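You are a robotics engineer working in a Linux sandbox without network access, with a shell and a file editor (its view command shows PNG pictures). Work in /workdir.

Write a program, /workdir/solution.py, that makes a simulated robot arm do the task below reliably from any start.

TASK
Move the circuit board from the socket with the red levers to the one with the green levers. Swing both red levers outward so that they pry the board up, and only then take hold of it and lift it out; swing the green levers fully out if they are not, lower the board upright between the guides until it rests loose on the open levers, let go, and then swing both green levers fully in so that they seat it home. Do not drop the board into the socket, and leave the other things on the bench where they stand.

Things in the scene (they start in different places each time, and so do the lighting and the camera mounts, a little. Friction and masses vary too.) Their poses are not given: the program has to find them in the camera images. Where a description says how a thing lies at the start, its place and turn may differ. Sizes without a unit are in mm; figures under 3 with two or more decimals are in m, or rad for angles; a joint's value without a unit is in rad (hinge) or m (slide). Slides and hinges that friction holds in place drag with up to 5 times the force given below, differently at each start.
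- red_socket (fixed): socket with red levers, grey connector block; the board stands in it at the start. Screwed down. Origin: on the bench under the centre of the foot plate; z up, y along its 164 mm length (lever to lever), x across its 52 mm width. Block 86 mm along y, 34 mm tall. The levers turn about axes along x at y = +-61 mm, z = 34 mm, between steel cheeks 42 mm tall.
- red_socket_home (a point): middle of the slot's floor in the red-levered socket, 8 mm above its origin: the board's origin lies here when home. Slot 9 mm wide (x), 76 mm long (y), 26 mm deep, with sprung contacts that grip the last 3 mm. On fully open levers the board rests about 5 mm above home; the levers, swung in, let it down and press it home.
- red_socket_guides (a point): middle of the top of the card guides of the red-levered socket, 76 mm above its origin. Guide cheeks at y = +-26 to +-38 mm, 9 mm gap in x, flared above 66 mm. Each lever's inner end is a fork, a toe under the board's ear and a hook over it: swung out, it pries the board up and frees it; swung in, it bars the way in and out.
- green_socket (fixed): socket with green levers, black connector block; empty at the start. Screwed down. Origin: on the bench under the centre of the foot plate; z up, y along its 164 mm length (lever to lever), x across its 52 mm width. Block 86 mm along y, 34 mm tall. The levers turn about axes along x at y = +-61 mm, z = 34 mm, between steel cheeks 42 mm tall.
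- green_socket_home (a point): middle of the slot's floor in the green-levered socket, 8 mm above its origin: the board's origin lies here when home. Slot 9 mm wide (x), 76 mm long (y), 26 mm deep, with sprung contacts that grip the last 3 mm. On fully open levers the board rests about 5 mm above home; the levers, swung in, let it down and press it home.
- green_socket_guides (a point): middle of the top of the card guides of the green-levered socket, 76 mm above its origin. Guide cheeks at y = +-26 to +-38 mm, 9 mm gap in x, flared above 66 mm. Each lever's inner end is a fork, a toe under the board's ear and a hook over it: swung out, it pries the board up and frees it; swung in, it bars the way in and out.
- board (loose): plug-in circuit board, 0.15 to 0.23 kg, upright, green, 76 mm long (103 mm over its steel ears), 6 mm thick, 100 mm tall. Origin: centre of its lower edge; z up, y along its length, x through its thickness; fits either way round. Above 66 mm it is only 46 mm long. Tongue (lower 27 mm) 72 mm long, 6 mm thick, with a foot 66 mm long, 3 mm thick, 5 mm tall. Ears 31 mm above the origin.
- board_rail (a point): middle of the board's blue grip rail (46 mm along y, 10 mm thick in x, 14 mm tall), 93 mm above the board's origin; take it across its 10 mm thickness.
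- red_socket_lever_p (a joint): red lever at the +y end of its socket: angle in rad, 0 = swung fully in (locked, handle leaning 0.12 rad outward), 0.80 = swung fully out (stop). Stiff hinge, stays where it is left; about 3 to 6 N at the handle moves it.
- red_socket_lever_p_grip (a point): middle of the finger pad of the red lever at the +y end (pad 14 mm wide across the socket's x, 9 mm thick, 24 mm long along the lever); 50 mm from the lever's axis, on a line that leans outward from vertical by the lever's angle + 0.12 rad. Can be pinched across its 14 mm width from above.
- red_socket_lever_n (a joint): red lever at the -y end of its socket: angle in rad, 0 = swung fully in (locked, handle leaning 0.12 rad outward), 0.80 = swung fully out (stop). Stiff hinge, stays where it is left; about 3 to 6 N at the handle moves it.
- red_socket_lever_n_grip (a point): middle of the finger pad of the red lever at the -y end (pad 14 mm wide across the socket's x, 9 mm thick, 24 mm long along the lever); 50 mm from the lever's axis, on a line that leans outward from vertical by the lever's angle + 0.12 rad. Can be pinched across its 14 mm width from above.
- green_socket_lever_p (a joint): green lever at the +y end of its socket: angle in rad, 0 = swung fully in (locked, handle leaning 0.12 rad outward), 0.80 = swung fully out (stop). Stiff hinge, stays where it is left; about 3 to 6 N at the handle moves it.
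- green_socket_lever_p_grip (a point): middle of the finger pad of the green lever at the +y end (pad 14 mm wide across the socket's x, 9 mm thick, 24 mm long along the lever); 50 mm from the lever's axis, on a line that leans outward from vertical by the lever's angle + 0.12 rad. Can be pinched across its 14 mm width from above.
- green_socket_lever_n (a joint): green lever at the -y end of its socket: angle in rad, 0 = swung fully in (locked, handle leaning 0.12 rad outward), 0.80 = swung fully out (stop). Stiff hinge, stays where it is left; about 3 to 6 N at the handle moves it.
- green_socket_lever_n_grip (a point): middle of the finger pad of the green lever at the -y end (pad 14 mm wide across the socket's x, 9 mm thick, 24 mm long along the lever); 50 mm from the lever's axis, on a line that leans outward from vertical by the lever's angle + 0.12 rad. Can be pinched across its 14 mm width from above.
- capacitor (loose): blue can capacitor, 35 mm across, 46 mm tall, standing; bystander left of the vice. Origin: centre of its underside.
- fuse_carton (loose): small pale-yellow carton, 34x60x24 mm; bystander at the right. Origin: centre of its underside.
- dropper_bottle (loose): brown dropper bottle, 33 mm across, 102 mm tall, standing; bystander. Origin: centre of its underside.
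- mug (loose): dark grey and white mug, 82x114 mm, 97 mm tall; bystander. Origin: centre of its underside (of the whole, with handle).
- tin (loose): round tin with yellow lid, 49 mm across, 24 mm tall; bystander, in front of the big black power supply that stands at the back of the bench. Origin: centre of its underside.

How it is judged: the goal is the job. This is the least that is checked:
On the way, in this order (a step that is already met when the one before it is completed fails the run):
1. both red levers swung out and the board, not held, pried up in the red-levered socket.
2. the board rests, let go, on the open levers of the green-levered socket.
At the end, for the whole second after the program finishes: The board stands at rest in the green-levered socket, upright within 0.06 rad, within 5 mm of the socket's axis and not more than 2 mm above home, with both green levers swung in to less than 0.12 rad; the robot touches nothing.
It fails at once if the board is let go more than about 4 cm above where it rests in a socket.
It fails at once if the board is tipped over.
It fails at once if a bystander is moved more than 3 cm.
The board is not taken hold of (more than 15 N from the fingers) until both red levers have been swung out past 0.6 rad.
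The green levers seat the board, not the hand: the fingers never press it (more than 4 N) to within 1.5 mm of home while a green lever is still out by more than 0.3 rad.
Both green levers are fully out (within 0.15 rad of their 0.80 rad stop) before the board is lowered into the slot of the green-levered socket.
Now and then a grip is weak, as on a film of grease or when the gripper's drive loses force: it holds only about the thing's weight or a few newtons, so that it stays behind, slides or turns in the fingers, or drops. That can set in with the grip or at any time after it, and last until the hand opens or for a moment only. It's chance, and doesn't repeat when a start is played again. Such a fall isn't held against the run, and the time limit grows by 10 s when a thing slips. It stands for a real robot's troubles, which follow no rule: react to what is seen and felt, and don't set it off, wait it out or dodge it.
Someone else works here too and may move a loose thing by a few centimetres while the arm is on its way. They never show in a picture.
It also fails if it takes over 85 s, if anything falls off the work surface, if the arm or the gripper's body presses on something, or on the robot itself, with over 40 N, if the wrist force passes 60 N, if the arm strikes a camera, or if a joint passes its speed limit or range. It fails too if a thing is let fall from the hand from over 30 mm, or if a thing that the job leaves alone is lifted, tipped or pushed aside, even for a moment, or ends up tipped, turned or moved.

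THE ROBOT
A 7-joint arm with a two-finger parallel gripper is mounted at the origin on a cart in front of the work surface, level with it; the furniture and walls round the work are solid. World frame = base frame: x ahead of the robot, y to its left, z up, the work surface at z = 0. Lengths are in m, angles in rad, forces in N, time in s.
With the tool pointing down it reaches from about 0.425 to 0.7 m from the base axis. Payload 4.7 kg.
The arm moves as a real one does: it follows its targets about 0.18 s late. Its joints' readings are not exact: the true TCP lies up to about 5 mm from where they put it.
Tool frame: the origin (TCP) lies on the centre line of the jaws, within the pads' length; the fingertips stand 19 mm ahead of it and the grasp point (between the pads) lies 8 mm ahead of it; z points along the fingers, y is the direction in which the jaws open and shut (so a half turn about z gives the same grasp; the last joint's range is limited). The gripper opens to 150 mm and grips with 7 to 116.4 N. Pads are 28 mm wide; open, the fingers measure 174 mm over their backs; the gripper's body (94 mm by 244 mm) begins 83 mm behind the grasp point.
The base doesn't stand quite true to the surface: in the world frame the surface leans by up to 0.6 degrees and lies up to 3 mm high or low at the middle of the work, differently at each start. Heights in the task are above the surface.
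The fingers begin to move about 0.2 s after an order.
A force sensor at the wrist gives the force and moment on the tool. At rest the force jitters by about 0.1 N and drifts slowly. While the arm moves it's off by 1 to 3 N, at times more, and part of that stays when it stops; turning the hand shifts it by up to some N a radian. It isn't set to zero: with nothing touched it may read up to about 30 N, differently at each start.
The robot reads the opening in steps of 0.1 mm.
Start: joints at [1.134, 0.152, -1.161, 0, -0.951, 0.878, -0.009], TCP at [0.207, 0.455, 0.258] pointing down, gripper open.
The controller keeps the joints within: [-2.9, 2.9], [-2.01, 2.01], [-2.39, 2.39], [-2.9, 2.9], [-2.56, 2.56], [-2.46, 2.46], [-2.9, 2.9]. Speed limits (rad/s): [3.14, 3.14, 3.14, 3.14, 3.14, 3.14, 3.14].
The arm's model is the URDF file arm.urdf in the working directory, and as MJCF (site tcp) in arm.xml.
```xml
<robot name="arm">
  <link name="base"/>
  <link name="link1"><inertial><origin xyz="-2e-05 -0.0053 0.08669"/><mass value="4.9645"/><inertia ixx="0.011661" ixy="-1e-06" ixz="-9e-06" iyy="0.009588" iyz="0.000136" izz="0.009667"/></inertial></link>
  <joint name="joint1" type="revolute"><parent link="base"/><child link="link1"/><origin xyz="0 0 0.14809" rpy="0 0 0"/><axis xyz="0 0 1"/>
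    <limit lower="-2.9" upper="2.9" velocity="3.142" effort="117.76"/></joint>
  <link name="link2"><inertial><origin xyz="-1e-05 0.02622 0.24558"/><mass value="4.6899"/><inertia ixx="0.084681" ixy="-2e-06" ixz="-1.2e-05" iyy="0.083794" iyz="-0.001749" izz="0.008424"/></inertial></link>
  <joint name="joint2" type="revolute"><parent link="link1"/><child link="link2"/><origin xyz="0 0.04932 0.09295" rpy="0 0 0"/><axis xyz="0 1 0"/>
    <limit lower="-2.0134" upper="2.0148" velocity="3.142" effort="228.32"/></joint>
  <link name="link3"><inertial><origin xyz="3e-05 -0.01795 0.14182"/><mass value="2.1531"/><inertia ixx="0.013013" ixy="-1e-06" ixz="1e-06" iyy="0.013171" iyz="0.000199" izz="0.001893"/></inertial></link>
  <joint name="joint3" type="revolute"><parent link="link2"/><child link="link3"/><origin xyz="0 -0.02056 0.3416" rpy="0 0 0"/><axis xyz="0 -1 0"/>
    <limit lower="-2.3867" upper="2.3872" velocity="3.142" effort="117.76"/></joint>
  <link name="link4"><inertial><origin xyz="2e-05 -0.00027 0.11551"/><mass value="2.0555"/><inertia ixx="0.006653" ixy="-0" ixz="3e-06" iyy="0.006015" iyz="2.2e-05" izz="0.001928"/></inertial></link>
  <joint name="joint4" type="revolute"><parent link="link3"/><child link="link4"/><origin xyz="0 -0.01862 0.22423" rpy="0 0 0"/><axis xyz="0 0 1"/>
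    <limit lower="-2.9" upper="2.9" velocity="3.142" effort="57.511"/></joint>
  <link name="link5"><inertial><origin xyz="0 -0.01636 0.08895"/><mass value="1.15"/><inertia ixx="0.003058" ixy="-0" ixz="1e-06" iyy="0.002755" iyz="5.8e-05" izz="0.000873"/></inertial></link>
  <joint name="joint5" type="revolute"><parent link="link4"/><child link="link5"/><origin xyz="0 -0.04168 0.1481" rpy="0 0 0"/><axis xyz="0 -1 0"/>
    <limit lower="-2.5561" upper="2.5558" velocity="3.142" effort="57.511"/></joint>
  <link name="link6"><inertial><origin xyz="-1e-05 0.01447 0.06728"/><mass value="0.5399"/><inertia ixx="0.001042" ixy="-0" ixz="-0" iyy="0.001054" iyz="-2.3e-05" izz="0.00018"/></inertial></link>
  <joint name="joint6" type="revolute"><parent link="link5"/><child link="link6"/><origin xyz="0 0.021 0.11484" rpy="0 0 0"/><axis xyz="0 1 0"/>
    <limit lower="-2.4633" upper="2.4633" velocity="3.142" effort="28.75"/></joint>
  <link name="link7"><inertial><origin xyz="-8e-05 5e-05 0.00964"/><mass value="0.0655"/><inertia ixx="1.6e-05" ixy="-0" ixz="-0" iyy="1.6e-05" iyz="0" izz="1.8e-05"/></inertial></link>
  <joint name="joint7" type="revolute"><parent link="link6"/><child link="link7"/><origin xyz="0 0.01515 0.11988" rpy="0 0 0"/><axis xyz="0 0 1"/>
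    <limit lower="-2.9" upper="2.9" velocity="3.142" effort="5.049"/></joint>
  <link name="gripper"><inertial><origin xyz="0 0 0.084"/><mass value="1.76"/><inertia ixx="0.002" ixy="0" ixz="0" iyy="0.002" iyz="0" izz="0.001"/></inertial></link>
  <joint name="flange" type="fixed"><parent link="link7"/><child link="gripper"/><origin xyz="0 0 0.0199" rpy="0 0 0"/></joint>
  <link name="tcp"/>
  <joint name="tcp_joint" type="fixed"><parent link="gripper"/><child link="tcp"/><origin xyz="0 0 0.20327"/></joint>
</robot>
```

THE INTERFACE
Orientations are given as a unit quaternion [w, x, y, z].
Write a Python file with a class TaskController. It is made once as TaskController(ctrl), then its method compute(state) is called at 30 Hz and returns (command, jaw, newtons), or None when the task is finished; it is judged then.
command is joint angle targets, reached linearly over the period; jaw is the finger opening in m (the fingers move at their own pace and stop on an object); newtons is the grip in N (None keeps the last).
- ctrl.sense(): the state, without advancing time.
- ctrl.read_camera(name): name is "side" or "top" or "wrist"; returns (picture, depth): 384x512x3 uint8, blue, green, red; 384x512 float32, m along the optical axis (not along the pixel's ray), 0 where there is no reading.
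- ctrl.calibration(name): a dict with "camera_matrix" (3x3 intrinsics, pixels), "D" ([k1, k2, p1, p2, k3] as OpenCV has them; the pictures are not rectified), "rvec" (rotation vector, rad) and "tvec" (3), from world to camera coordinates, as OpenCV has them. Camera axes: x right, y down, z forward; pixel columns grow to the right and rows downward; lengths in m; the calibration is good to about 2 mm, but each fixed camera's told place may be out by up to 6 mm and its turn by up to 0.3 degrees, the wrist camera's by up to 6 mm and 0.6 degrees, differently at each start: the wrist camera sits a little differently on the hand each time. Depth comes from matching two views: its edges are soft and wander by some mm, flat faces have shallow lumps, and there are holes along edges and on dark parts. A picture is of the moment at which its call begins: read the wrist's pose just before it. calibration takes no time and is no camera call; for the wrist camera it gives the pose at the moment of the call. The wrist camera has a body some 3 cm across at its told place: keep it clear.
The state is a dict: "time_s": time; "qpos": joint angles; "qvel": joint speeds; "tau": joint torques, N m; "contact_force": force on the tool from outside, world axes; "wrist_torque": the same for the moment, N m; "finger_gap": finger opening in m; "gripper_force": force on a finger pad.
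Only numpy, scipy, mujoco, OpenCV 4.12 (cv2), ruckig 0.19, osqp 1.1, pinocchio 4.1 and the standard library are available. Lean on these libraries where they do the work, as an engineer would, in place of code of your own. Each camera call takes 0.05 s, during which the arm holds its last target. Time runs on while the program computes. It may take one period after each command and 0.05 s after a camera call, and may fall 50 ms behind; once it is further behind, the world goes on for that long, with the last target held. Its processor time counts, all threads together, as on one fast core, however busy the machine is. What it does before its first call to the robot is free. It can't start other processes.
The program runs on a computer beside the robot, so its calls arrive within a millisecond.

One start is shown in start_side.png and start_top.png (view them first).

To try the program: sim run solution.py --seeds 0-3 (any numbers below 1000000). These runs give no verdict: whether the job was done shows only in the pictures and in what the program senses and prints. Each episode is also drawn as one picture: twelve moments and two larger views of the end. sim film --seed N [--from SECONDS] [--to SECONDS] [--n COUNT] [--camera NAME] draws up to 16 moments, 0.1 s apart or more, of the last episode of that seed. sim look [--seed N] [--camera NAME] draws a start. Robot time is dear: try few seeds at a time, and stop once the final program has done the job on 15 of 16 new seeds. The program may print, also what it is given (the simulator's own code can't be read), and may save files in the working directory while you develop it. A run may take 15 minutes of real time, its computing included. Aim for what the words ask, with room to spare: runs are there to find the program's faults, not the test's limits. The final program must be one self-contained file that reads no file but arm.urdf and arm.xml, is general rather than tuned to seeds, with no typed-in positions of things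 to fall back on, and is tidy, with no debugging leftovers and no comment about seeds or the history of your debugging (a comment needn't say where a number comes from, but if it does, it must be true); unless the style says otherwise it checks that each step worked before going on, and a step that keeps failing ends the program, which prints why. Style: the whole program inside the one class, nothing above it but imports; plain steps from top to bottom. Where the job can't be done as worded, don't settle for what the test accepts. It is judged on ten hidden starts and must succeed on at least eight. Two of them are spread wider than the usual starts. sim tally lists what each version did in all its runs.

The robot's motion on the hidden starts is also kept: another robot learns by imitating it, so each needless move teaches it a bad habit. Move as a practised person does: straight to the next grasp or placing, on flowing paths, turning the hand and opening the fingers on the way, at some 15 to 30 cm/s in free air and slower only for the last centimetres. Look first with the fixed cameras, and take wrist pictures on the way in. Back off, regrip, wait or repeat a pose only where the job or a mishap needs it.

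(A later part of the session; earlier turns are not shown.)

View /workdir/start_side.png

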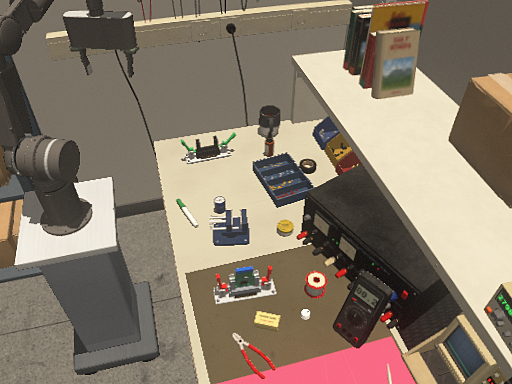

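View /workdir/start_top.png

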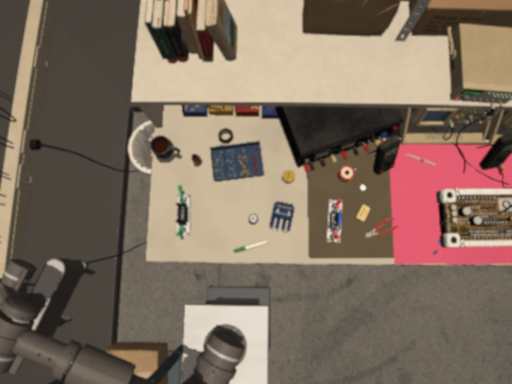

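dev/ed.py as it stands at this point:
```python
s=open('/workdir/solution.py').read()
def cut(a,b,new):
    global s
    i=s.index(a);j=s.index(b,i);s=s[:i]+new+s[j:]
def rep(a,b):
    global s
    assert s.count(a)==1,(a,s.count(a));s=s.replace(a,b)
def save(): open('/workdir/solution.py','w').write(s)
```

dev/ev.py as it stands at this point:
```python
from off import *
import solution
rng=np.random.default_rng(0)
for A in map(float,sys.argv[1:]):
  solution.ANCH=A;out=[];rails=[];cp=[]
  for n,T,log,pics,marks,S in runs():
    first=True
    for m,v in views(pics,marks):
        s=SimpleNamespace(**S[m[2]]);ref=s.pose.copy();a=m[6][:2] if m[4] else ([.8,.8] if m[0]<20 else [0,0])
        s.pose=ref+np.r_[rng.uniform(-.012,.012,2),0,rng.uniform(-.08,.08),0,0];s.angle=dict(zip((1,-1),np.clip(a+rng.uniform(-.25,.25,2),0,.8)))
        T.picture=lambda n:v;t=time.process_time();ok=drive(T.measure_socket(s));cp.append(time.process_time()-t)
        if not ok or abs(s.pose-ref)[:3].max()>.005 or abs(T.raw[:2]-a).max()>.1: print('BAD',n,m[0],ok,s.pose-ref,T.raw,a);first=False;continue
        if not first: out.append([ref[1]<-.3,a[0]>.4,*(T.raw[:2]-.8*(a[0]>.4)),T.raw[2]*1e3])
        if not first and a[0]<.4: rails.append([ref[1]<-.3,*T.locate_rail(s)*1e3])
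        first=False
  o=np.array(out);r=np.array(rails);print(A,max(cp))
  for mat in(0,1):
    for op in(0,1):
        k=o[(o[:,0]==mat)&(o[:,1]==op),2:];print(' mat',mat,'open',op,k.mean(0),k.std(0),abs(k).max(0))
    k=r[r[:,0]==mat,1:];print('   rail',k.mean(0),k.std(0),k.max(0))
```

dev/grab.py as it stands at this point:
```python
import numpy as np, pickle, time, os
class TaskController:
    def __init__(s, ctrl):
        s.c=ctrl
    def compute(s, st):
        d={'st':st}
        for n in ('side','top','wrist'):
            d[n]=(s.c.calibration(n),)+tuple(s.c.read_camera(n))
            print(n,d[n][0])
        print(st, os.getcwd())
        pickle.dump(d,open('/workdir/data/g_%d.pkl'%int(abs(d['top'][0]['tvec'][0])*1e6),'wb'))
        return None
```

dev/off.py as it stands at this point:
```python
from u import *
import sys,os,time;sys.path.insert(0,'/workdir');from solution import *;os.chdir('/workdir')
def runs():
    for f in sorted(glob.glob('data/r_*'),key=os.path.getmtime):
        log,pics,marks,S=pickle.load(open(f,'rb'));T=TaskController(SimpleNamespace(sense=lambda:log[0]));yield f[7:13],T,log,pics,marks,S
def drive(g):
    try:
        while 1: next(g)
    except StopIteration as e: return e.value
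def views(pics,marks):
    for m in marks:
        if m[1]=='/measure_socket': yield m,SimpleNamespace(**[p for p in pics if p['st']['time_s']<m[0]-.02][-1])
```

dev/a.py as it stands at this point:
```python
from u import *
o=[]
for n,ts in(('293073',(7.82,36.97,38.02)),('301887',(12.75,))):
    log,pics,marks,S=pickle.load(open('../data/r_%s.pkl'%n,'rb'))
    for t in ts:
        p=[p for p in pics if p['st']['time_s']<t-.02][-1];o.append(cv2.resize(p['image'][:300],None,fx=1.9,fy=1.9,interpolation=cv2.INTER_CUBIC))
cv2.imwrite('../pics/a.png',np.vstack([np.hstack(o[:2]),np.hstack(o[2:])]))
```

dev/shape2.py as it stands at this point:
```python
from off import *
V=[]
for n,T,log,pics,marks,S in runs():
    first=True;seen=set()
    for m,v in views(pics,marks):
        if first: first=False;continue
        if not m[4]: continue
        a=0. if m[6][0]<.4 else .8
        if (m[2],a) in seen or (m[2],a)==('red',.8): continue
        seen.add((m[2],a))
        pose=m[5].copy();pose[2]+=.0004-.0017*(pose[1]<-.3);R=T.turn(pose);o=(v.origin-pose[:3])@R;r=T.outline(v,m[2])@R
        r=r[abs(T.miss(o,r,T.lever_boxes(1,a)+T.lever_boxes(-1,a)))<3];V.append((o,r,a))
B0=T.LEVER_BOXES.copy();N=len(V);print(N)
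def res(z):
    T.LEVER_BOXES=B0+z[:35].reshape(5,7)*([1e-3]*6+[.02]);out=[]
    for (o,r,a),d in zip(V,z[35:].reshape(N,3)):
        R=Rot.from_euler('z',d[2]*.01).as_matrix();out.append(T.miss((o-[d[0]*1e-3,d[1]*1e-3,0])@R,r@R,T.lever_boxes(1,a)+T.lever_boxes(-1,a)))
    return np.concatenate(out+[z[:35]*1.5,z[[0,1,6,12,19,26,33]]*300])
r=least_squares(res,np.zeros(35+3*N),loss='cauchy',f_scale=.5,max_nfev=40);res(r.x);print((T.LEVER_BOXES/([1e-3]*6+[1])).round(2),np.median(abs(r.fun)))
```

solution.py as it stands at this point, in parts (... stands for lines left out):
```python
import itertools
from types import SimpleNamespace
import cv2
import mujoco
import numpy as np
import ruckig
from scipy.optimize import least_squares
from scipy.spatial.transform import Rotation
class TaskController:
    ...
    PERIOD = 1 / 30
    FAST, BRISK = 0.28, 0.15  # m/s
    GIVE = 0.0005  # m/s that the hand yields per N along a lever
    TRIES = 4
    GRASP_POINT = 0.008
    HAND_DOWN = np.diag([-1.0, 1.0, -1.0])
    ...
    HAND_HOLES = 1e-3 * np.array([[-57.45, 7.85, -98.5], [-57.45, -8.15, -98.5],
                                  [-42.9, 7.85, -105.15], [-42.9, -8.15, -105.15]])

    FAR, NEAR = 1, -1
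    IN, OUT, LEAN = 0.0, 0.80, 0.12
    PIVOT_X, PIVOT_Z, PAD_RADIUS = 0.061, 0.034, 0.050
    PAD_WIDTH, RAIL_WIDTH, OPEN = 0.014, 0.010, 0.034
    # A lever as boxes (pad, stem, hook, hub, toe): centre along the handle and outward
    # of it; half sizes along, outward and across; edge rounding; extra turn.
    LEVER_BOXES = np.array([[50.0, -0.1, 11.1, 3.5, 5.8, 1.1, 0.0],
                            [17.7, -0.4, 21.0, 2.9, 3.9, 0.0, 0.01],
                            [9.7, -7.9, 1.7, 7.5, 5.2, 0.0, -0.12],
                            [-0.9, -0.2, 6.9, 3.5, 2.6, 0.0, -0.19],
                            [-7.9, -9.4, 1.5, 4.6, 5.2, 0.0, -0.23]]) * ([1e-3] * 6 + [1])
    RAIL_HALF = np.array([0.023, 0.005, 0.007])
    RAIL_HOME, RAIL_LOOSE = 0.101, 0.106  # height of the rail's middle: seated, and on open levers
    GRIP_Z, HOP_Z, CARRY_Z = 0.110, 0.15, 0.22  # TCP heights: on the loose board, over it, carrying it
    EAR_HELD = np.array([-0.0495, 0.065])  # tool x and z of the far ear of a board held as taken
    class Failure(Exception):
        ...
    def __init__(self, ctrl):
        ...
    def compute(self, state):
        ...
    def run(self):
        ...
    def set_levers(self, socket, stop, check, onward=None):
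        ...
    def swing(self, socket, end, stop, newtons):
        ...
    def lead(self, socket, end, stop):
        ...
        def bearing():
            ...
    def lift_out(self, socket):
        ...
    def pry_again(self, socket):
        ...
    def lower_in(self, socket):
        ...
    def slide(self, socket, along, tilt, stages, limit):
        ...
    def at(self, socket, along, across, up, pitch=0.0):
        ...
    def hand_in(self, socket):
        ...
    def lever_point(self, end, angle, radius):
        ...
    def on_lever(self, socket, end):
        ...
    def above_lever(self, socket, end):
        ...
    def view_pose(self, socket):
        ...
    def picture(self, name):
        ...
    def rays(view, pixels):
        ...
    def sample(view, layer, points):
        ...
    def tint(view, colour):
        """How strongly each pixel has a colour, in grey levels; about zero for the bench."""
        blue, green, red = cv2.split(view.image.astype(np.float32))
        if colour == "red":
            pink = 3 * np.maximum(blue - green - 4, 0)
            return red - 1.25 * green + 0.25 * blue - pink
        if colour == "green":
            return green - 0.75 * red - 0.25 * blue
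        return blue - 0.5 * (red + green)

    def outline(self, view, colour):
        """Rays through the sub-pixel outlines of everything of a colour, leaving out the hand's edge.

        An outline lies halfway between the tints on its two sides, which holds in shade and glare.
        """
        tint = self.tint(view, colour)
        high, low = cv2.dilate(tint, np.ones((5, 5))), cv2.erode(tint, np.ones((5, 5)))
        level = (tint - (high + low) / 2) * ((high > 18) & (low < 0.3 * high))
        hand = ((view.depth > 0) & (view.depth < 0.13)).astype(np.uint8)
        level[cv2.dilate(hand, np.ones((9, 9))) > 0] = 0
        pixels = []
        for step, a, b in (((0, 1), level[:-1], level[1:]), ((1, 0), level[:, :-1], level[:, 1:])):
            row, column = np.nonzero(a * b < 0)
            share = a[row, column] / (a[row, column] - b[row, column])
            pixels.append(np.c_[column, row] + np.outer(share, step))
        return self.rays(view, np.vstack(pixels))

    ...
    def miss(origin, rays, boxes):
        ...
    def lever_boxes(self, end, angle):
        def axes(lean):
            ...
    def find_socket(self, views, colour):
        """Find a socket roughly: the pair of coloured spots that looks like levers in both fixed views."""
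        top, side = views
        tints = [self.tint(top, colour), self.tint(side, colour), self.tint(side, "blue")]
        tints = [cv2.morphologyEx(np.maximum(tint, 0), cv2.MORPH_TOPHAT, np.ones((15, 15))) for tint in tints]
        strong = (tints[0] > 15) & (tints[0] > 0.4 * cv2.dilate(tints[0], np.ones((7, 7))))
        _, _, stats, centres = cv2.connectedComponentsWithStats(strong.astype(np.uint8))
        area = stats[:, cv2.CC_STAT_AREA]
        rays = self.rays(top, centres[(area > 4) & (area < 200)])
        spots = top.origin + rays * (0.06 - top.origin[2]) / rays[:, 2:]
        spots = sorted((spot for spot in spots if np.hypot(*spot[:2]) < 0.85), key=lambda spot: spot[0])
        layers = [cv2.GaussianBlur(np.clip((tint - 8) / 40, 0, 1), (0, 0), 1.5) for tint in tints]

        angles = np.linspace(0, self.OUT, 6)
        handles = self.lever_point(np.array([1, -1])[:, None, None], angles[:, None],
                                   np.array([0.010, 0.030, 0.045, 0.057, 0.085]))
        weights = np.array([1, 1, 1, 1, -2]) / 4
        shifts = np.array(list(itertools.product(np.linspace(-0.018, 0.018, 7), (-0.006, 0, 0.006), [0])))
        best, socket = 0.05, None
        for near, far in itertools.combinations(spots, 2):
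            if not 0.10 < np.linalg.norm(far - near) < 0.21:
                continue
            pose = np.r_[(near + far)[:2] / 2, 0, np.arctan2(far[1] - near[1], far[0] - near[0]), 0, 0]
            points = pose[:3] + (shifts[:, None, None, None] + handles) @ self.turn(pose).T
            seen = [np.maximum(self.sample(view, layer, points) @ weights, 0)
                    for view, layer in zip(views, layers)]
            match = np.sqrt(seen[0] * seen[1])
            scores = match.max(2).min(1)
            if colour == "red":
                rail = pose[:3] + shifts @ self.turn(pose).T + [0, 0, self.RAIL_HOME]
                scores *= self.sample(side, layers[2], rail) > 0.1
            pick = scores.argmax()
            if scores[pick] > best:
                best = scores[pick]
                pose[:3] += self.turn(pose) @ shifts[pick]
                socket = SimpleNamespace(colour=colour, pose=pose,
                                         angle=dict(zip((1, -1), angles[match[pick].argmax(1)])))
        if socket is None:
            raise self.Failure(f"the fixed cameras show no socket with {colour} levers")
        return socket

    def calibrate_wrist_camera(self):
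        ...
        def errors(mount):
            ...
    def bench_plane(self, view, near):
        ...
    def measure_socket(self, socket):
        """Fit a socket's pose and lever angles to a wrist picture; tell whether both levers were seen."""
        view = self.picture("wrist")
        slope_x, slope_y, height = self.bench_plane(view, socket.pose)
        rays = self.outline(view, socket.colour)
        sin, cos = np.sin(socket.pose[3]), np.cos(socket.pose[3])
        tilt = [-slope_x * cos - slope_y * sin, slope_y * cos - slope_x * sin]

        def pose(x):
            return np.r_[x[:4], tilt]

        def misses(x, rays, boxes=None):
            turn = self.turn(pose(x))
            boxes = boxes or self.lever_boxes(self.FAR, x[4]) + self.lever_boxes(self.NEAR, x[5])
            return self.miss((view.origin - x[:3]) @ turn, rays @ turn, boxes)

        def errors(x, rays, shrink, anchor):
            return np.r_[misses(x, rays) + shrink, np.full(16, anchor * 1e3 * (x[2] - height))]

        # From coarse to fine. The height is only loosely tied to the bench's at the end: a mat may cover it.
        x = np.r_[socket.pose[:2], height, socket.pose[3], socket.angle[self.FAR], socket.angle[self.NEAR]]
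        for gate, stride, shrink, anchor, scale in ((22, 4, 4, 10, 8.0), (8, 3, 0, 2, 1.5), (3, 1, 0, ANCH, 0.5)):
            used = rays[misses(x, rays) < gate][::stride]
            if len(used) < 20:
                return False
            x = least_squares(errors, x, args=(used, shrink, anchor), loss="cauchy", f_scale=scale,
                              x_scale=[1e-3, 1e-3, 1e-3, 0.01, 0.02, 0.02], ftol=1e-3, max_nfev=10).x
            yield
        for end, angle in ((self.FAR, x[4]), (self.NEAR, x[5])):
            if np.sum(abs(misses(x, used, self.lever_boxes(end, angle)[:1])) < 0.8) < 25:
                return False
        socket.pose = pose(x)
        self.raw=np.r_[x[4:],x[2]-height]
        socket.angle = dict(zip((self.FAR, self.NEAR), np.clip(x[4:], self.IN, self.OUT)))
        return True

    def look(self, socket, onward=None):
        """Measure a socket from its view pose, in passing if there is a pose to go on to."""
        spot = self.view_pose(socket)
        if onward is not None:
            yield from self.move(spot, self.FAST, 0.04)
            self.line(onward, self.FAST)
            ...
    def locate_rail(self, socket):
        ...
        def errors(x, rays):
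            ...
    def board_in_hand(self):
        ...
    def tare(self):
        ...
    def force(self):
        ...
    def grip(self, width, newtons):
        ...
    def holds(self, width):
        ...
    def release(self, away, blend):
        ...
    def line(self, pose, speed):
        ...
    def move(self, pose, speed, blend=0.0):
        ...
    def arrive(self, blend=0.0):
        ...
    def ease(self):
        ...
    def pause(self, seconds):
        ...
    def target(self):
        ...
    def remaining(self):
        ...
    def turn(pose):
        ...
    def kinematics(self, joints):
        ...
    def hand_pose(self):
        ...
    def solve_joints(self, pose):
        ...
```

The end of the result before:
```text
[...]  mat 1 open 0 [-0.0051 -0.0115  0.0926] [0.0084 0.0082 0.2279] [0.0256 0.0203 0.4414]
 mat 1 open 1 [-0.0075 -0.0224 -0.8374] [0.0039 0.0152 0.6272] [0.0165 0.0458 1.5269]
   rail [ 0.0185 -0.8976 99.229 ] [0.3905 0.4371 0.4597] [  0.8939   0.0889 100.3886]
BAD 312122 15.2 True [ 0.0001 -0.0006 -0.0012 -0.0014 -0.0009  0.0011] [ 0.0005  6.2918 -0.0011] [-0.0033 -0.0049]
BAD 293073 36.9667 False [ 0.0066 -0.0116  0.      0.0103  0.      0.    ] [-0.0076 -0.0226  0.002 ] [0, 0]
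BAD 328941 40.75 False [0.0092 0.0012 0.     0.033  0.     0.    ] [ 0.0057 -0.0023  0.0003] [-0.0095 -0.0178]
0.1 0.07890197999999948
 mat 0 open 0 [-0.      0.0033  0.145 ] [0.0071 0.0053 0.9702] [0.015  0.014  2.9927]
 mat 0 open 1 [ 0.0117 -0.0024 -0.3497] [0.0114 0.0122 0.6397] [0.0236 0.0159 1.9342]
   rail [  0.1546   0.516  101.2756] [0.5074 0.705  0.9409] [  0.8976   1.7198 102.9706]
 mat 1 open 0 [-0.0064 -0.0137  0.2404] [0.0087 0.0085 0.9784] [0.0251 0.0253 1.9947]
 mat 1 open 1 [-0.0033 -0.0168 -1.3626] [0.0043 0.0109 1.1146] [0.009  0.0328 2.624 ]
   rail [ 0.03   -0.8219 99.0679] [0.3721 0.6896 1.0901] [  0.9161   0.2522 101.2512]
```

```bash
cd /workdir/dev; python3 - <<'E'
from ed import *
cut("        def pose(x):","    def look(",'''        def pose(x):
            return np.r_[x[:2], height, x[2], tilt]

        def errors(x, rays, shrink=0.0, boxes=None):
            turn = self.turn(pose(x))
            boxes = boxes or self.lever_boxes(self.FAR, x[3]) + self.lever_boxes(self.NEAR, x[4])
            return self.miss((view.origin - pose(x)[:3]) @ turn, rays @ turn, boxes) + shrink

        # Coarse to fine; at first the levers are shrunk to their middle lines, which pulls from further off.
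        x = np.r_[socket.pose[[0, 1, 3]], socket.angle[self.FAR], socket.angle[self.NEAR]]
        unit = np.array([1e-3, 1e-3, 0.01, 0.01, 0.01])
        for gate, stride, shrink, scale in ((30, 4, 4, 12.0), (15, 4, 4, 8.0), (8, 3, 0, 1.5), (3, 1, 0, 0.5)):
            used = rays[errors(x, rays) < gate][::stride]
            if len(used) < 20:
                return False
            x = x + unit * least_squares(lambda step: errors(x + unit * step, used, shrink), np.zeros(5),
                                         loss="soft_l1", f_scale=scale, ftol=1e-3, max_nfev=12).x
            yield
        angles = dict(zip((self.FAR, self.NEAR), x[3:]))
        for end, angle in angles.items():
            on_pad = abs(errors(x, used, boxes=self.lever_boxes(end, angle)[:1])) < 0.8
            if on_pad.sum() < 25 or not self.IN - 0.15 < angle < self.OUT + 0.15:
                return False
        socket.pose = pose(x)
        self.raw=np.r_[x[3:],0]
        socket.angle = {end: np.clip(angle, self.IN, self.OUT) for end, angle in angles.items()}
        return True

''')
save()
E
python3 ev.py 1 2 3 4| grep -v -e '^ ' ; python3 ev.py 1
cd ..; sed -i '/print/d' dev/grab.py; sim run dev/grab.py --seeds 111-123 | tail -1;  sim run dev/grab.py --seeds 100-102 | tail -1
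cd dev; cat > co.py <<'E'
from off import *
src=open('solution.py').read().replace("            pick = scores.argmax()\n","            pick = scores.argmax();ALL.append((scores[pick],pose[:2].copy()))\n");G={'ALL':[]};exec(src,G)
D_=[]
for n,T,log,pics,marks,S in runs(): D_.append((n,[SimpleNamespace(**p) for p in pics[:2]],S))
for f in glob.glob('data/g_*'):
    d=pickle.load(open(f,'rb'));T=G['TaskController'](SimpleNamespace(sense=lambda:d['st'],calibration=lambda n:d[n][0],read_camera=lambda n:d[n][1:]));D_.append((f[5:13],[T.picture('top'),T.picture('side')],None))
for n,v,S in D_:
    o=n;t=time.process_time()
    for c in('red','green'):
        G['ALL'].clear();s=T.find_socket(v,c);A=G['ALL']
        o+=' | %s n%d %.2f/%.2f %s'%(c,len(A),max(a for a,_ in A),max([0]+[a for a,p in A if np.linalg.norm(p-s.pose[:2])>.035]),(s.pose-(S[c]['pose'] if S else 0))[[0,1,3]].round(3))
    print(o,'%.2f'%(time.process_time()-t))
E
python3 co.py
```

```text
BAD 314973 11.8333 False [ 0.0098 -0.011   0.      0.0516  0.      0.    ] [0.7987 0.7976 0.    ] [-0.0082 -0.014 ]
BAD 316627 43.6833 False [0.0025 0.0037 0.     0.0662 0.     0.    ] [0.0083 0.0142 0.    ] [ 0.0013 -0.0052]
BAD 309123 12.9 False [0.0001 0.0061 0.     0.0662 0.     0.    ] [0.8094 0.8017 0.    ] [-0.0037 -0.0221]
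1.0 0.0954382159999998
BAD 345748 45.95 False [0.011  0.0052 0.     0.0769 0.     0.    ] [ 0.0118 -0.001   0.    ] [-0.0139 -0.0134]
BAD 314973 11.8333 False [ 0.0026 -0.0074  0.     -0.0612  0.      0.    ] [0.8    0.7993 0.    ] [-0.0082 -0.014 ]
BAD 293073 36.9667 False [ 0.0104 -0.0014  0.      0.0438  0.      0.    ] [-0.0007 -0.012   0.    ] [0, 0]
BAD 301887 55.0167 False [ 0.0056  0.0006  0.     -0.0057  0.      0.    ] [-0.0015 -0.0013  0.    ] [-0.0262 -0.0277]
2.0 0.09337373599999932
BAD 322486 40.65 False [ 0.0093 -0.0102  0.     -0.0785  0.      0.    ] [ 0.0024 -0.0227  0.    ] [-0.0057 -0.009 ]
BAD 345748 45.95 False [ 0.007  -0.0008  0.      0.0369  0.      0.    ] [ 0.0109 -0.0003  0.    ] [-0.0139 -0.0134]
BAD 314973 11.8333 False [-0.003   0.0106  0.     -0.0237  0.      0.    ] [0.7987 0.7977 0.    ] [-0.0082 -0.014 ]
BAD 293073 36.9667 False [ 0.0066 -0.0116  0.      0.0103  0.      0.    ] [-0.0022 -0.0118  0.    ] [0, 0]
BAD 328941 40.75 False [0.0092 0.0012 0.     0.033  0.     0.    ] [ 0.0079 -0.0005  0.    ] [-0.0095 -0.0178]
BAD 299118 38.5167 False [ 0.0063  0.0012  0.     -0.0522  0.      0.    ] [ 0.0097 -0.0169  0.    ] [ 0.0019 -0.0058]
BAD 309123 12.9 False [-0.0038 -0.012   0.     -0.0028  0.      0.    ] [0.8083 0.8002 0.    ] [-0.0037 -0.0221]
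3.0 0.14060537699999998
BAD 345748 45.95 False [ 0.0003 -0.0001  0.     -0.041   0.      0.    ] [ 0.0108 -0.0012  0.    ] [-0.0139 -0.0134]
BAD 314973 11.8333 False [-0.0061 -0.0105  0.      0.0163  0.      0.    ] [0.7983 0.7977 0.    ] [-0.0082 -0.014 ]
BAD 328941 40.75 False [-0.012   0.0094  0.     -0.0264  0.      0.    ] [0.0089 0.0003 0.    ] [-0.0095 -0.0178]
BAD 309123 12.9 False [ 0.002  -0.0018  0.      0.0254  0.      0.    ] [0.8087 0.8006 0.    ] [-0.0037 -0.0221]
4.0 0.10834670199999863
BAD 314973 11.8333 False [ 0.0098 -0.011   0.      0.0516  0.      0.    ] [0.7987 0.7976 0.    ] [-0.0082 -0.014 ]
BAD 316627 43.6833 False [0.0025 0.0037 0.     0.0662 0.     0.    ] [0.0083 0.0142 0.    ] [ 0.0013 -0.0052]
BAD 309123 12.9 False [0.0001 0.0061 0.     0.0662 0.     0.    ] [0.8094 0.8017 0.    ] [-0.0037 -0.0221]
1.0 0.1119047230000001
 mat 0 open 0 [0.0008 0.0048 0.    ] [0.0079 0.0058 0.    ] [0.0144 0.0142 0.    ]
 mat 0 open 1 [ 0.0105 -0.005   0.    ] [0.0127 0.0149 0.    ] [0.0262 0.0256 0.    ]
   rail [  0.1712   0.4718 101.4705] [0.4933 0.5873 0.2652] [  1.1109   1.5457 101.8665]
 mat 1 open 0 [-0.0049 -0.0135  0.    ] [0.0087 0.0067 0.    ] [0.0193 0.026  0.    ]
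 mat 1 open 1 [-0.0128 -0.0269  0.    ] [0.0072 0.0202 0.    ] [0.0268 0.058  0.    ]
   rail [ 0.1668 -0.8047 99.3596] [0.3432 0.4576 0.3576] [ 0.8038  0.2103 99.8617]
13 run
3 run
322486 | red n11 0.59/0.10 [ 0.01  -0.015  0.018] | green n1 0.51/0.00 [-0.003 -0.005  0.019] 0.05
318973 | red n13 0.48/0.11 [ 0.009  0.012 -0.012] | green n1 0.66/0.00 [0.01  0.001 0.01 ] 0.05
329945 | red n14 0.48/0.09 [0.013 0.004 0.078] | green n1 0.55/0.00 [ 0.007 -0.005  0.011] 0.05
345748 | red n15 0.54/0.04 [-0.     0.007 -0.043] | green n3 0.65/0.09 [ 0.    -0.    -0.003] 0.05
329938 | red n18 0.52/0.08 [0.008 0.001 0.036] | green n1 0.47/0.00 [0.024 0.009 0.008] 0.05
312122 | red n30 0.61/0.00 [ 0.005 -0.005 -0.033] | green n1 0.44/0.00 [-0.006  0.009  0.019] 0.07
314973 | red n14 0.57/0.10 [0.003 0.01  0.02 ] | green n4 0.50/0.20 [0.001 0.016 0.032] 0.05
317414 | red n14 0.58/0.07 [-0.001  0.002  0.01 ] | green n1 0.63/0.00 [0.009 0.002 0.022] 0.05
293073 | red n12 0.62/0.12 [ 0.005 -0.007  0.013] | green n2 0.44/0.10 [ 0.007 -0.009  0.011] 0.05
328941 | red n18 0.48/0.05 [ 0.014  0.009 -0.02 ] | green n1 0.59/0.00 [0.    0.002 0.01 ] 0.05
316627 | red n9 0.46/0.05 [ 0.    -0.003 -0.015] | green n1 0.50/0.00 [ 0.01  -0.005  0.01 ] 0.04
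299118 | red n11 0.59/0.05 [ 0.009 -0.003  0.018] | green n2 0.39/0.00 [-0.013  0.002 -0.   ] 0.03
309123 | red n14 0.38/0.11 [ 0.007 -0.003  0.047] | green n1 0.37/0.00 [ 0.013 -0.006  0.028] 0.04
301887 | red n9 0.49/0.08 [0.011 0.001 0.068] | green n1 0.42/0.00 [ 0.025 -0.002  0.012] 0.03
g_120129 | red n32 0.62/0.00 [ 0.481 -0.43  -0.109] | green n1 0.43/0.00 [ 0.578  0.252 -0.314] 0.06
g_103690 | red n20 0.57/0.23 [0.51  0.001 0.114] | green n2 0.43/0.00 [ 0.448 -0.375  0.285] 0.05
g_145627 | red n11 0.37/0.12 [0.533 0.136 0.117] | green n1 0.52/0.00 [ 0.497 -0.332 -0.237] 0.03
g_140067 | red n12 0.63/0.09 [ 0.49  -0.344 -0.223] | green n2 0.56/0.15 [ 0.525  0.014 -0.154] 0.03
g_151870 | red n20 0.60/0.09 [ 0.479 -0.44   0.02 ] | green n1 0.49/0.00 [ 0.546  0.164 -0.086] 0.04
g_146299 | red n17 0.57/0.04 [ 0.517 -0.412 -0.209] | green n1 0.55/0.00 [0.485 0.252 0.294] 0.04
g_152173 | red n8 0.54/0.11 [0.521 0.211 0.058] | green n1 0.56/0.00 [ 0.457 -0.413 -0.072] 0.03
g_133621 | red n9 0.47/0.01 [ 0.599  0.23  -0.15 ] | green n1 0.48/0.00 [ 0.436 -0.376 -0.303] 0.04
g_123199 | red n16 0.59/0.01 [ 0.46  -0.432  0.216] | green n1 0.49/0.00 [ 0.586  0.241 -0.068] 0.05
g_153192 | red n22 0.42/0.11 [0.548 0.164 0.154] | green n2 0.48/0.00 [ 0.454 -0.466 -0.058] 0.06
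g_161087 | red n15 0.58/0.08 [0.557 0.223 0.355] | green n1 0.60/0.00 [ 0.479 -0.408  0.036] 0.05
g_97481. | red n11 0.49/0.10 [ 0.576  0.227 -0.343] | green n1 0.54/0.00 [ 0.467 -0.381 -0.172] 0.04
g_121124 | red n10 0.59/0.10 [ 0.458 -0.377  0.057] | green n1 0.51/0.00 [ 0.567  0.178 -0.233] 0.04
g_125903 | red n13 0.53/0.09 [ 0.433  0.23  -0.104] | green n2 0.53/0.00 [ 0.452 -0.403 -0.103] 0.05
g_162408 | red n7 0.46/0.14 [ 0.615  0.206 -0.38 ] | green n2 0.51/0.00 [ 0.491 -0.362  0.314] 0.04
g_125150 | red n8 0.59/0.00 [ 0.435  0.205 -0.257] | green n2 0.56/0.00 [ 0.426 -0.362 -0.369] 0.04
g_119039 | red n12 0.54/0.04 [ 0.574  0.231 -0.349] | green n3 0.65/0.09 [ 0.478 -0.394 -0.246] 0.05
g_90821. | red n11 0.34/0.07 [ 0.536  0.28  -0.203] | green n2 0.45/0.00 [ 0.429 -0.408  0.07 ] 0.04
g_110710 | red n16 0.48/0.11 [ 0.481  0.261 -0.306] | green n1 0.66/0.00 [ 0.498 -0.345 -0.313] 0.05
g_136546 | red n17 0.58/0.09 [ 0.529 -0.377  0.094] | green n1 0.43/0.00 [0.522 0.207 0.019] 0.05
g_117221 | red n10 0.48/0.10 [ 0.494  0.148 -0.337] | green n1 0.61/0.00 [ 0.498 -0.34   0.147] 0.04
g_122356 | red n23 0.57/0.04 [ 0.48  -0.414  0.309] | green n1 0.43/0.00 [ 0.555  0.287 -0.063] 0.06
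```

```bash
cd /workdir/dev; cat > a.py <<'E'
from off import *
o=[]
for n,T,log,pics,marks,S in runs():
    for m,v in views(pics,marks):
        if (n,round(m[0])) in(('314973',12),('345748',46),('293073',37),('328941',41),('309123',13)):
            s=SimpleNamespace(**S[m[2]]);R=T.turn(s.pose);r=T.outline(v,m[2]);oo=(v.origin-s.pose[:3])@R
            print([(abs(T.miss(oo,r@R,T.lever_boxes(e,0)[:1]))<.8).sum() for e in(1,-1)])
            r=r[T.miss(oo,r@R,T.lever_boxes(1,0)+T.lever_boxes(-1,0))<30]
            px=cv2.projectPoints(r@v.turn,np.zeros(3),np.zeros(3),v.matrix,v.distortion)[0][:,0];u0=int(px[:,0].mean())-35
            im=cv2.resize(v.image[45:230,u0:u0+70],None,fx=5,fy=5,interpolation=cv2.INTER_CUBIC)
            for p in px: cv2.circle(im,tuple(((p-[u0,45])*5+2).astype(int).tolist()),1,(255,0,255),-1)
            o.append(im)
cv2.imwrite('pics/a.png',np.hstack(o))
E
python3 a.py
```

View /workdir/pics/a.png

```text
[np.int64(35), np.int64(40)]
[np.int64(46), np.int64(36)]
[np.int64(44), np.int64(24)]
[np.int64(48), np.int64(36)]
[np.int64(53), np.int64(44)]
```

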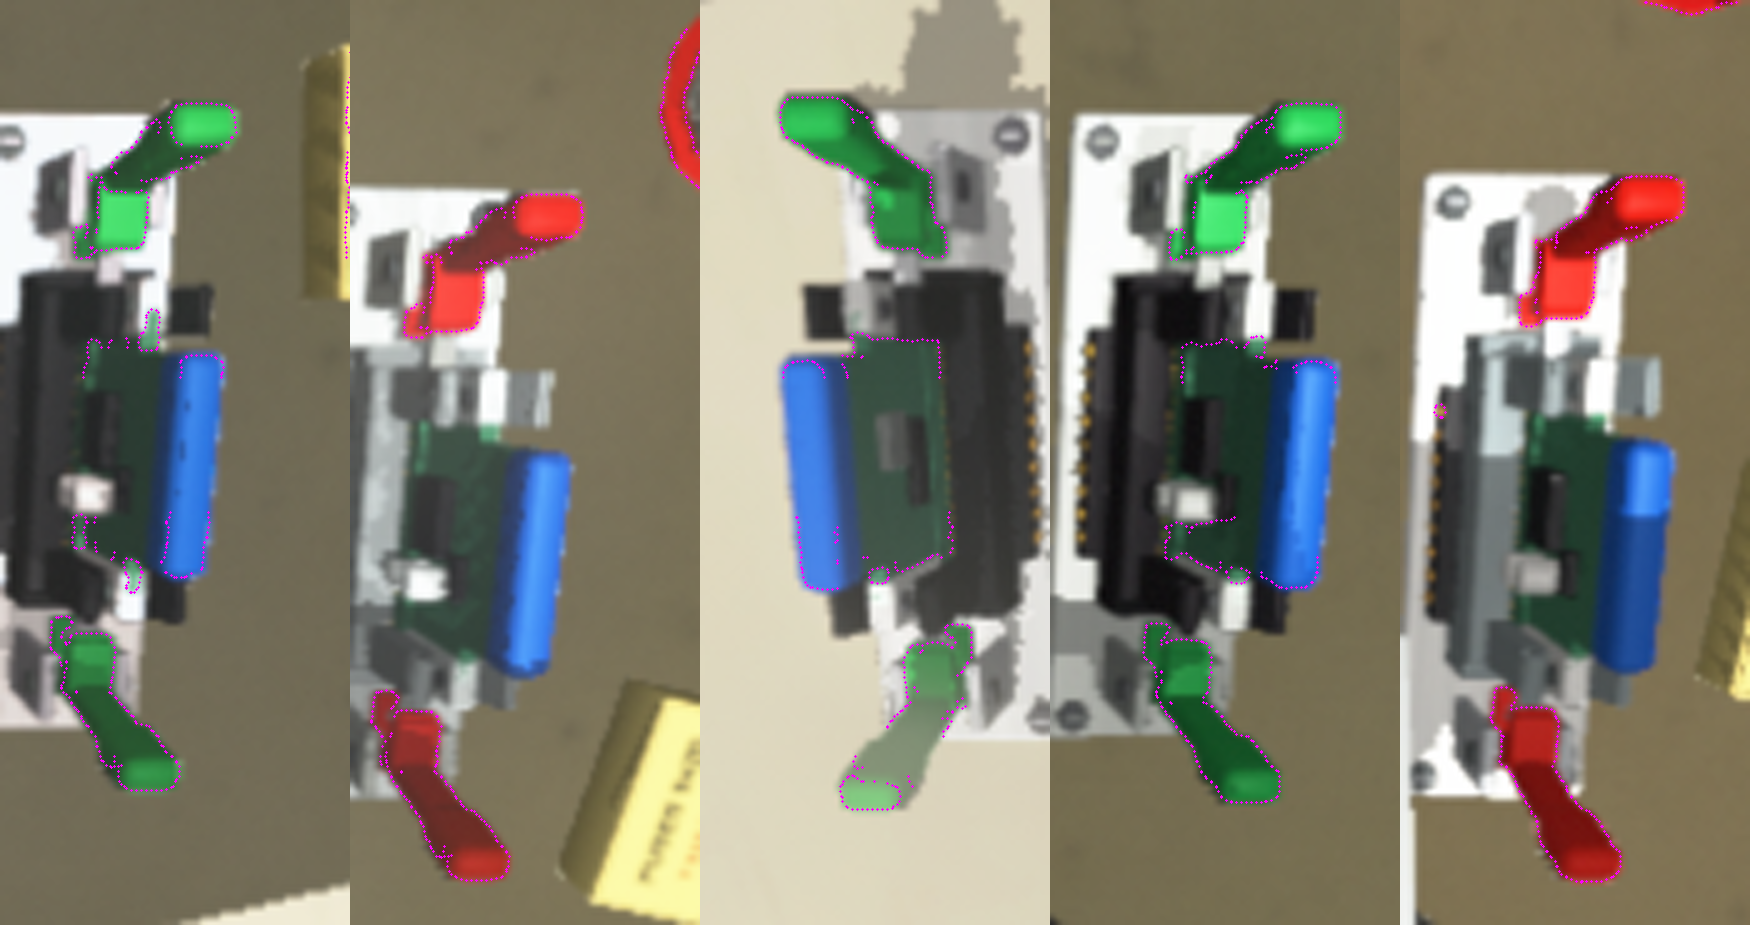

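```bash
cd /workdir/dev; python3 - <<'E'
from ed import *
rep("        tint = self.tint(view, colour)\n","        tint = self.tint(view, colour) / (view.image.max(axis=2) + np.float32(30))\n")
rep("(high > 18) & (low < 0.3 * high)","(high > 0.08) & (low < 0.35 * high)")
rep("return green - 0.75 * red - 0.25 * blue","return green - np.maximum(0.75 * red + 0.25 * blue, blue)")
rep("        high, low = cv2","        tint = np.maximum(tint, -0.05)\n        high, low = cv2")
rep('loss="soft_l1", f_scale=scale','loss="cauchy", f_scale=scale')
rep("((30, 4, 4, 12.0), (15, 4, 4, 8.0)","((25, 4, 4, 9.0), (12, 4, 4, 7.0)")
rep("on_pad.sum() < 25","on_pad.sum() < 20")
rep("[0.010, 0.030, 0.045, 0.057, 0.085]","[0.0, 0.012, 0.035, 0.057, 0.085]")
rep("(tint - 8) / 40","(tint - 8) / 60")
rep("best, socket = 0.05","best, socket = 0.1")
save()
E
python3 shape2.py | tee /tmp/sh; python3 - <<'E'
from ed import *
import re
v=[float(x) for x in re.findall(r'-?\d+\.\d*',open('/tmp/sh').read())][:35]
rows=['['+', '.join(['%.1f'%(round(x,1)+0.) for x in v[i:i+6]]+['%s'%(round(v[i+6],2)+0.)])+']' for i in range(0,35,7)]
cut("    LEVER_BOXES = np.array(","* ([1e-3]","    LEVER_BOXES = np.array(["+",\n                            ".join(rows)+"]) ");save()
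E
python3 ev.py 1 2 3 4| grep -v -e '^ ' ; python3 ev.py 1; python3 co.py
```

```text
42
[[50.   -0.1  11.26  3.81  6.19  1.59 -0.  ]
 [19.12 -0.33 20.93  2.26  4.52  0.    0.  ]
 [ 9.68 -7.47  2.48  7.91  5.12  0.   -0.12]
 [-0.75 -0.67  6.67  4.23  2.97 -0.   -0.19]
 [-7.75 -9.53  1.73  4.81  5.46  0.   -0.23]] 0.21530647690100246
BAD 318973 56.2 False [ 0.0069 -0.0063  0.      0.0602  0.      0.    ] [0.8211 0.7851 0.    ] [-0.0041 -0.0148]
BAD 314973 11.8333 False [ 0.0098 -0.011   0.      0.0516  0.      0.    ] [0.8135 0.7958 0.    ] [-0.0082 -0.014 ]
1.0 0.10499623099999988
BAD 345748 45.95 False [0.011  0.0052 0.     0.0769 0.     0.    ] [0.0095 0.0015 0.    ] [-0.0139 -0.0134]
BAD 314973 11.8333 True [ 0.0021 -0.0146  0.0001 -0.2424 -0.0001  0.0008] [ 0.586  -0.0297  0.    ] [-0.0082 -0.014 ]
BAD 299118 38.5167 False [ 0.0071  0.0021  0.     -0.0591  0.      0.    ] [ 0.0072 -0.0104  0.    ] [ 0.0019 -0.0058]
2.0 0.12304836599999902
BAD 322486 40.65 False [ 0.0093 -0.0102  0.     -0.0785  0.      0.    ] [-0.0001 -0.0206  0.    ] [-0.0057 -0.009 ]
BAD 329945 44.9833 False [ 0.0086 -0.0008  0.      0.0528  0.      0.    ] [ 0.0084 -0.0005  0.    ] [-0.0034 -0.0228]
BAD 345748 45.95 False [ 0.007  -0.0008  0.      0.0369  0.      0.    ] [0.0099 0.0014 0.    ] [-0.0139 -0.0134]
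BAD 314973 38.65 False [ 0.0114 -0.0032  0.     -0.0666  0.      0.    ] [-0.0055 -0.0094  0.    ] [-0.0031 -0.001 ]
BAD 328941 40.75 False [0.0092 0.0012 0.     0.033  0.     0.    ] [ 0.0078 -0.0027  0.    ] [-0.0095 -0.0178]
3.0 0.09954504599999936
BAD 314973 11.8333 False [-0.0061 -0.0105  0.      0.0163  0.      0.    ] [0.8132 0.7958 0.    ] [-0.0082 -0.014 ]
BAD 314973 38.65 False [ 0.0079 -0.0025  0.      0.0585  0.      0.    ] [0.8132 0.7958 0.    ] [-0.0031 -0.001 ]
BAD 316627 43.6833 False [ 0.0036  0.0069  0.     -0.033   0.      0.    ] [0.0154 0.0109 0.    ] [ 0.0013 -0.0052]
4.0 0.11592987699999924
BAD 318973 56.2 False [ 0.0069 -0.0063  0.      0.0602  0.      0.    ] [0.8211 0.7851 0.    ] [-0.0041 -0.0148]
BAD 314973 11.8333 False [ 0.0098 -0.011   0.      0.0516  0.      0.    ] [0.8135 0.7958 0.    ] [-0.0082 -0.014 ]
1.0 0.112993903
 mat 0 open 0 [0.0026 0.0031 0.    ] [0.0062 0.0052 0.    ] [0.015  0.0109 0.    ]
 mat 0 open 1 [ 0.0111 -0.0028  0.    ] [0.0097 0.0103 0.    ] [0.0243 0.0166 0.    ]
   rail [  0.3084  -0.0083 101.4711] [0.374  0.5927 0.2653] [  0.9144   1.08   101.8674]
 mat 1 open 0 [-0.0016 -0.0132  0.    ] [0.0061 0.0068 0.    ] [0.019  0.0243 0.    ]
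 mat 1 open 1 [-0.0125 -0.0236  0.    ] [0.0082 0.0135 0.    ] [0.0235 0.0458 0.    ]
   rail [ 0.2687 -0.2495 99.3406] [0.3658 0.5552 0.477 ] [  1.0361   0.7058 100.3622]
322486 | red n11 0.55/0.06 [ 0.01  -0.009  0.018] | green n1 0.41/0.00 [-0.002 -0.004  0.022] 0.05
318973 | red n13 0.43/0.07 [ 0.009  0.012 -0.012] | green n1 0.50/0.00 [0.011 0.001 0.011] 0.05
329945 | red n14 0.41/0.05 [0.013 0.004 0.078] | green n1 0.35/0.00 [ 0.007 -0.005  0.013] 0.05
345748 | red n15 0.47/0.01 [-0.     0.007 -0.043] | green n3 0.49/0.07 [ 0.001 -0.    -0.001] 0.05
329938 | red n18 0.46/0.00 [0.008 0.001 0.036] | green n1 0.34/0.00 [0.017 0.014 0.007] 0.05
312122 | red n30 0.56/0.00 [ 0.005 -0.006  0.049] | green n1 0.33/0.00 [-0.001  0.007  0.016] 0.06
314973 | red n14 0.53/0.06 [0.003 0.01  0.02 ] | green n2 0.37/0.10 [0.007 0.018 0.013] 0.04
317414 | red n14 0.54/0.04 [0.001 0.008 0.01 ] | green n1 0.50/0.00 [0.01  0.002 0.017] 0.04
293073 | red n12 0.56/0.08 [ 0.005 -0.007  0.013] | green n2 0.28/0.13 [ 0.007 -0.009  0.007] 0.04
328941 | red n18 0.49/0.04 [ 0.014  0.015 -0.02 ] | green n1 0.54/0.00 [0.019 0.003 0.01 ] 0.05
316627 | red n9 0.41/0.03 [ 0.    -0.003 -0.015] | green n1 0.34/0.00 [ 0.004 -0.008  0.011] 0.04
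299118 | red n11 0.57/0.02 [ 0.009 -0.003  0.018] | green n2 0.31/0.00 [-0.008  0.001  0.044] 0.04
309123 | red n14 0.21/0.04 [ 0.007 -0.003  0.047] | green n1 0.22/0.00 [0.007 0.    0.024] 0.04
301887 | red n9 0.40/0.04 [0.011 0.001 0.068] | green n1 0.27/0.00 [ 0.013 -0.006  0.021] 0.04
g_120129 | red n32 0.55/0.00 [ 0.481 -0.43  -0.109] | green n1 0.35/0.00 [ 0.583  0.25  -0.318] 0.07
g_103690 | red n20 0.47/0.12 [0.51  0.001 0.114] | green n1 0.35/0.00 [ 0.448 -0.377  0.32 ] 0.05
g_145627 | red n11 0.34/0.07 [0.533 0.136 0.117] | green n1 0.38/0.00 [ 0.496 -0.332 -0.235] 0.04
g_140067 | red n12 0.59/0.05 [ 0.491 -0.339 -0.223] | green n2 0.40/0.22 [ 0.525  0.014 -0.153] 0.05
g_151870 | red n20 0.57/0.05 [ 0.481 -0.441  0.101] | green n1 0.37/0.00 [ 0.546  0.164 -0.088] 0.06
g_146299 | red n17 0.54/0.03 [ 0.517 -0.412 -0.209] | green n1 0.41/0.00 [0.485 0.252 0.294] 0.04
g_152173 | red n8 0.49/0.05 [0.521 0.211 0.058] | green n1 0.40/0.00 [ 0.458 -0.407 -0.075] 0.03
g_133621 | red n9 0.43/0.01 [ 0.605  0.229 -0.15 ] | green n1 0.35/0.00 [ 0.436 -0.376 -0.3  ] 0.03
g_123199 | red n16 0.55/0.00 [ 0.46  -0.432  0.216] | green n1 0.38/0.00 [ 0.586  0.241 -0.069] 0.04
g_153192 | red n22 0.39/0.06 [0.543 0.165 0.077] | green n2 0.36/0.00 [ 0.455 -0.46  -0.058] 0.05
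g_161087 | red n15 0.51/0.05 [0.557 0.223 0.355] | green n1 0.47/0.00 [ 0.474 -0.408  0.035] 0.03
g_97481. | red n11 0.47/0.05 [ 0.576  0.227 -0.343] | green n1 0.43/0.00 [ 0.461 -0.38  -0.166] 0.03
g_121124 | red n10 0.56/0.06 [ 0.458 -0.371  0.057] | green n1 0.41/0.00 [ 0.568  0.178 -0.23 ] 0.03
g_125903 | red n13 0.44/0.05 [ 0.434  0.236 -0.104] | green n1 0.44/0.00 [ 0.443 -0.404 -0.081] 0.03
g_162408 | red n7 0.41/0.06 [ 0.615  0.206 -0.38 ] | green n2 0.41/0.00 [ 0.491 -0.362  0.314] 0.03
g_125150 | red n8 0.49/0.00 [ 0.436  0.211 -0.257] | green n2 0.42/0.00 [ 0.43  -0.36  -0.324] 0.03
g_119039 | red n12 0.47/0.00 [ 0.574  0.231 -0.349] | green n3 0.49/0.07 [ 0.479 -0.394 -0.245] 0.04
g_90821. | red n11 0.33/0.03 [ 0.536  0.28  -0.203] | green n2 0.35/0.00 [ 0.429 -0.407  0.08 ] 0.03
g_110710 | red n16 0.43/0.07 [ 0.481  0.261 -0.306] | green n1 0.50/0.00 [ 0.498 -0.345 -0.312] 0.03
g_136546 | red n17 0.48/0.05 [ 0.529 -0.377  0.094] | green n1 0.33/0.00 [0.521 0.207 0.015] 0.03
g_117221 | red n10 0.41/0.05 [ 0.494  0.148 -0.337] | green n1 0.44/0.00 [ 0.497 -0.34   0.15 ] 0.03
g_122356 | red n23 0.59/0.03 [ 0.486 -0.413  0.309] | green n1 0.35/0.00 [ 0.56   0.28  -0.062] 0.05
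```

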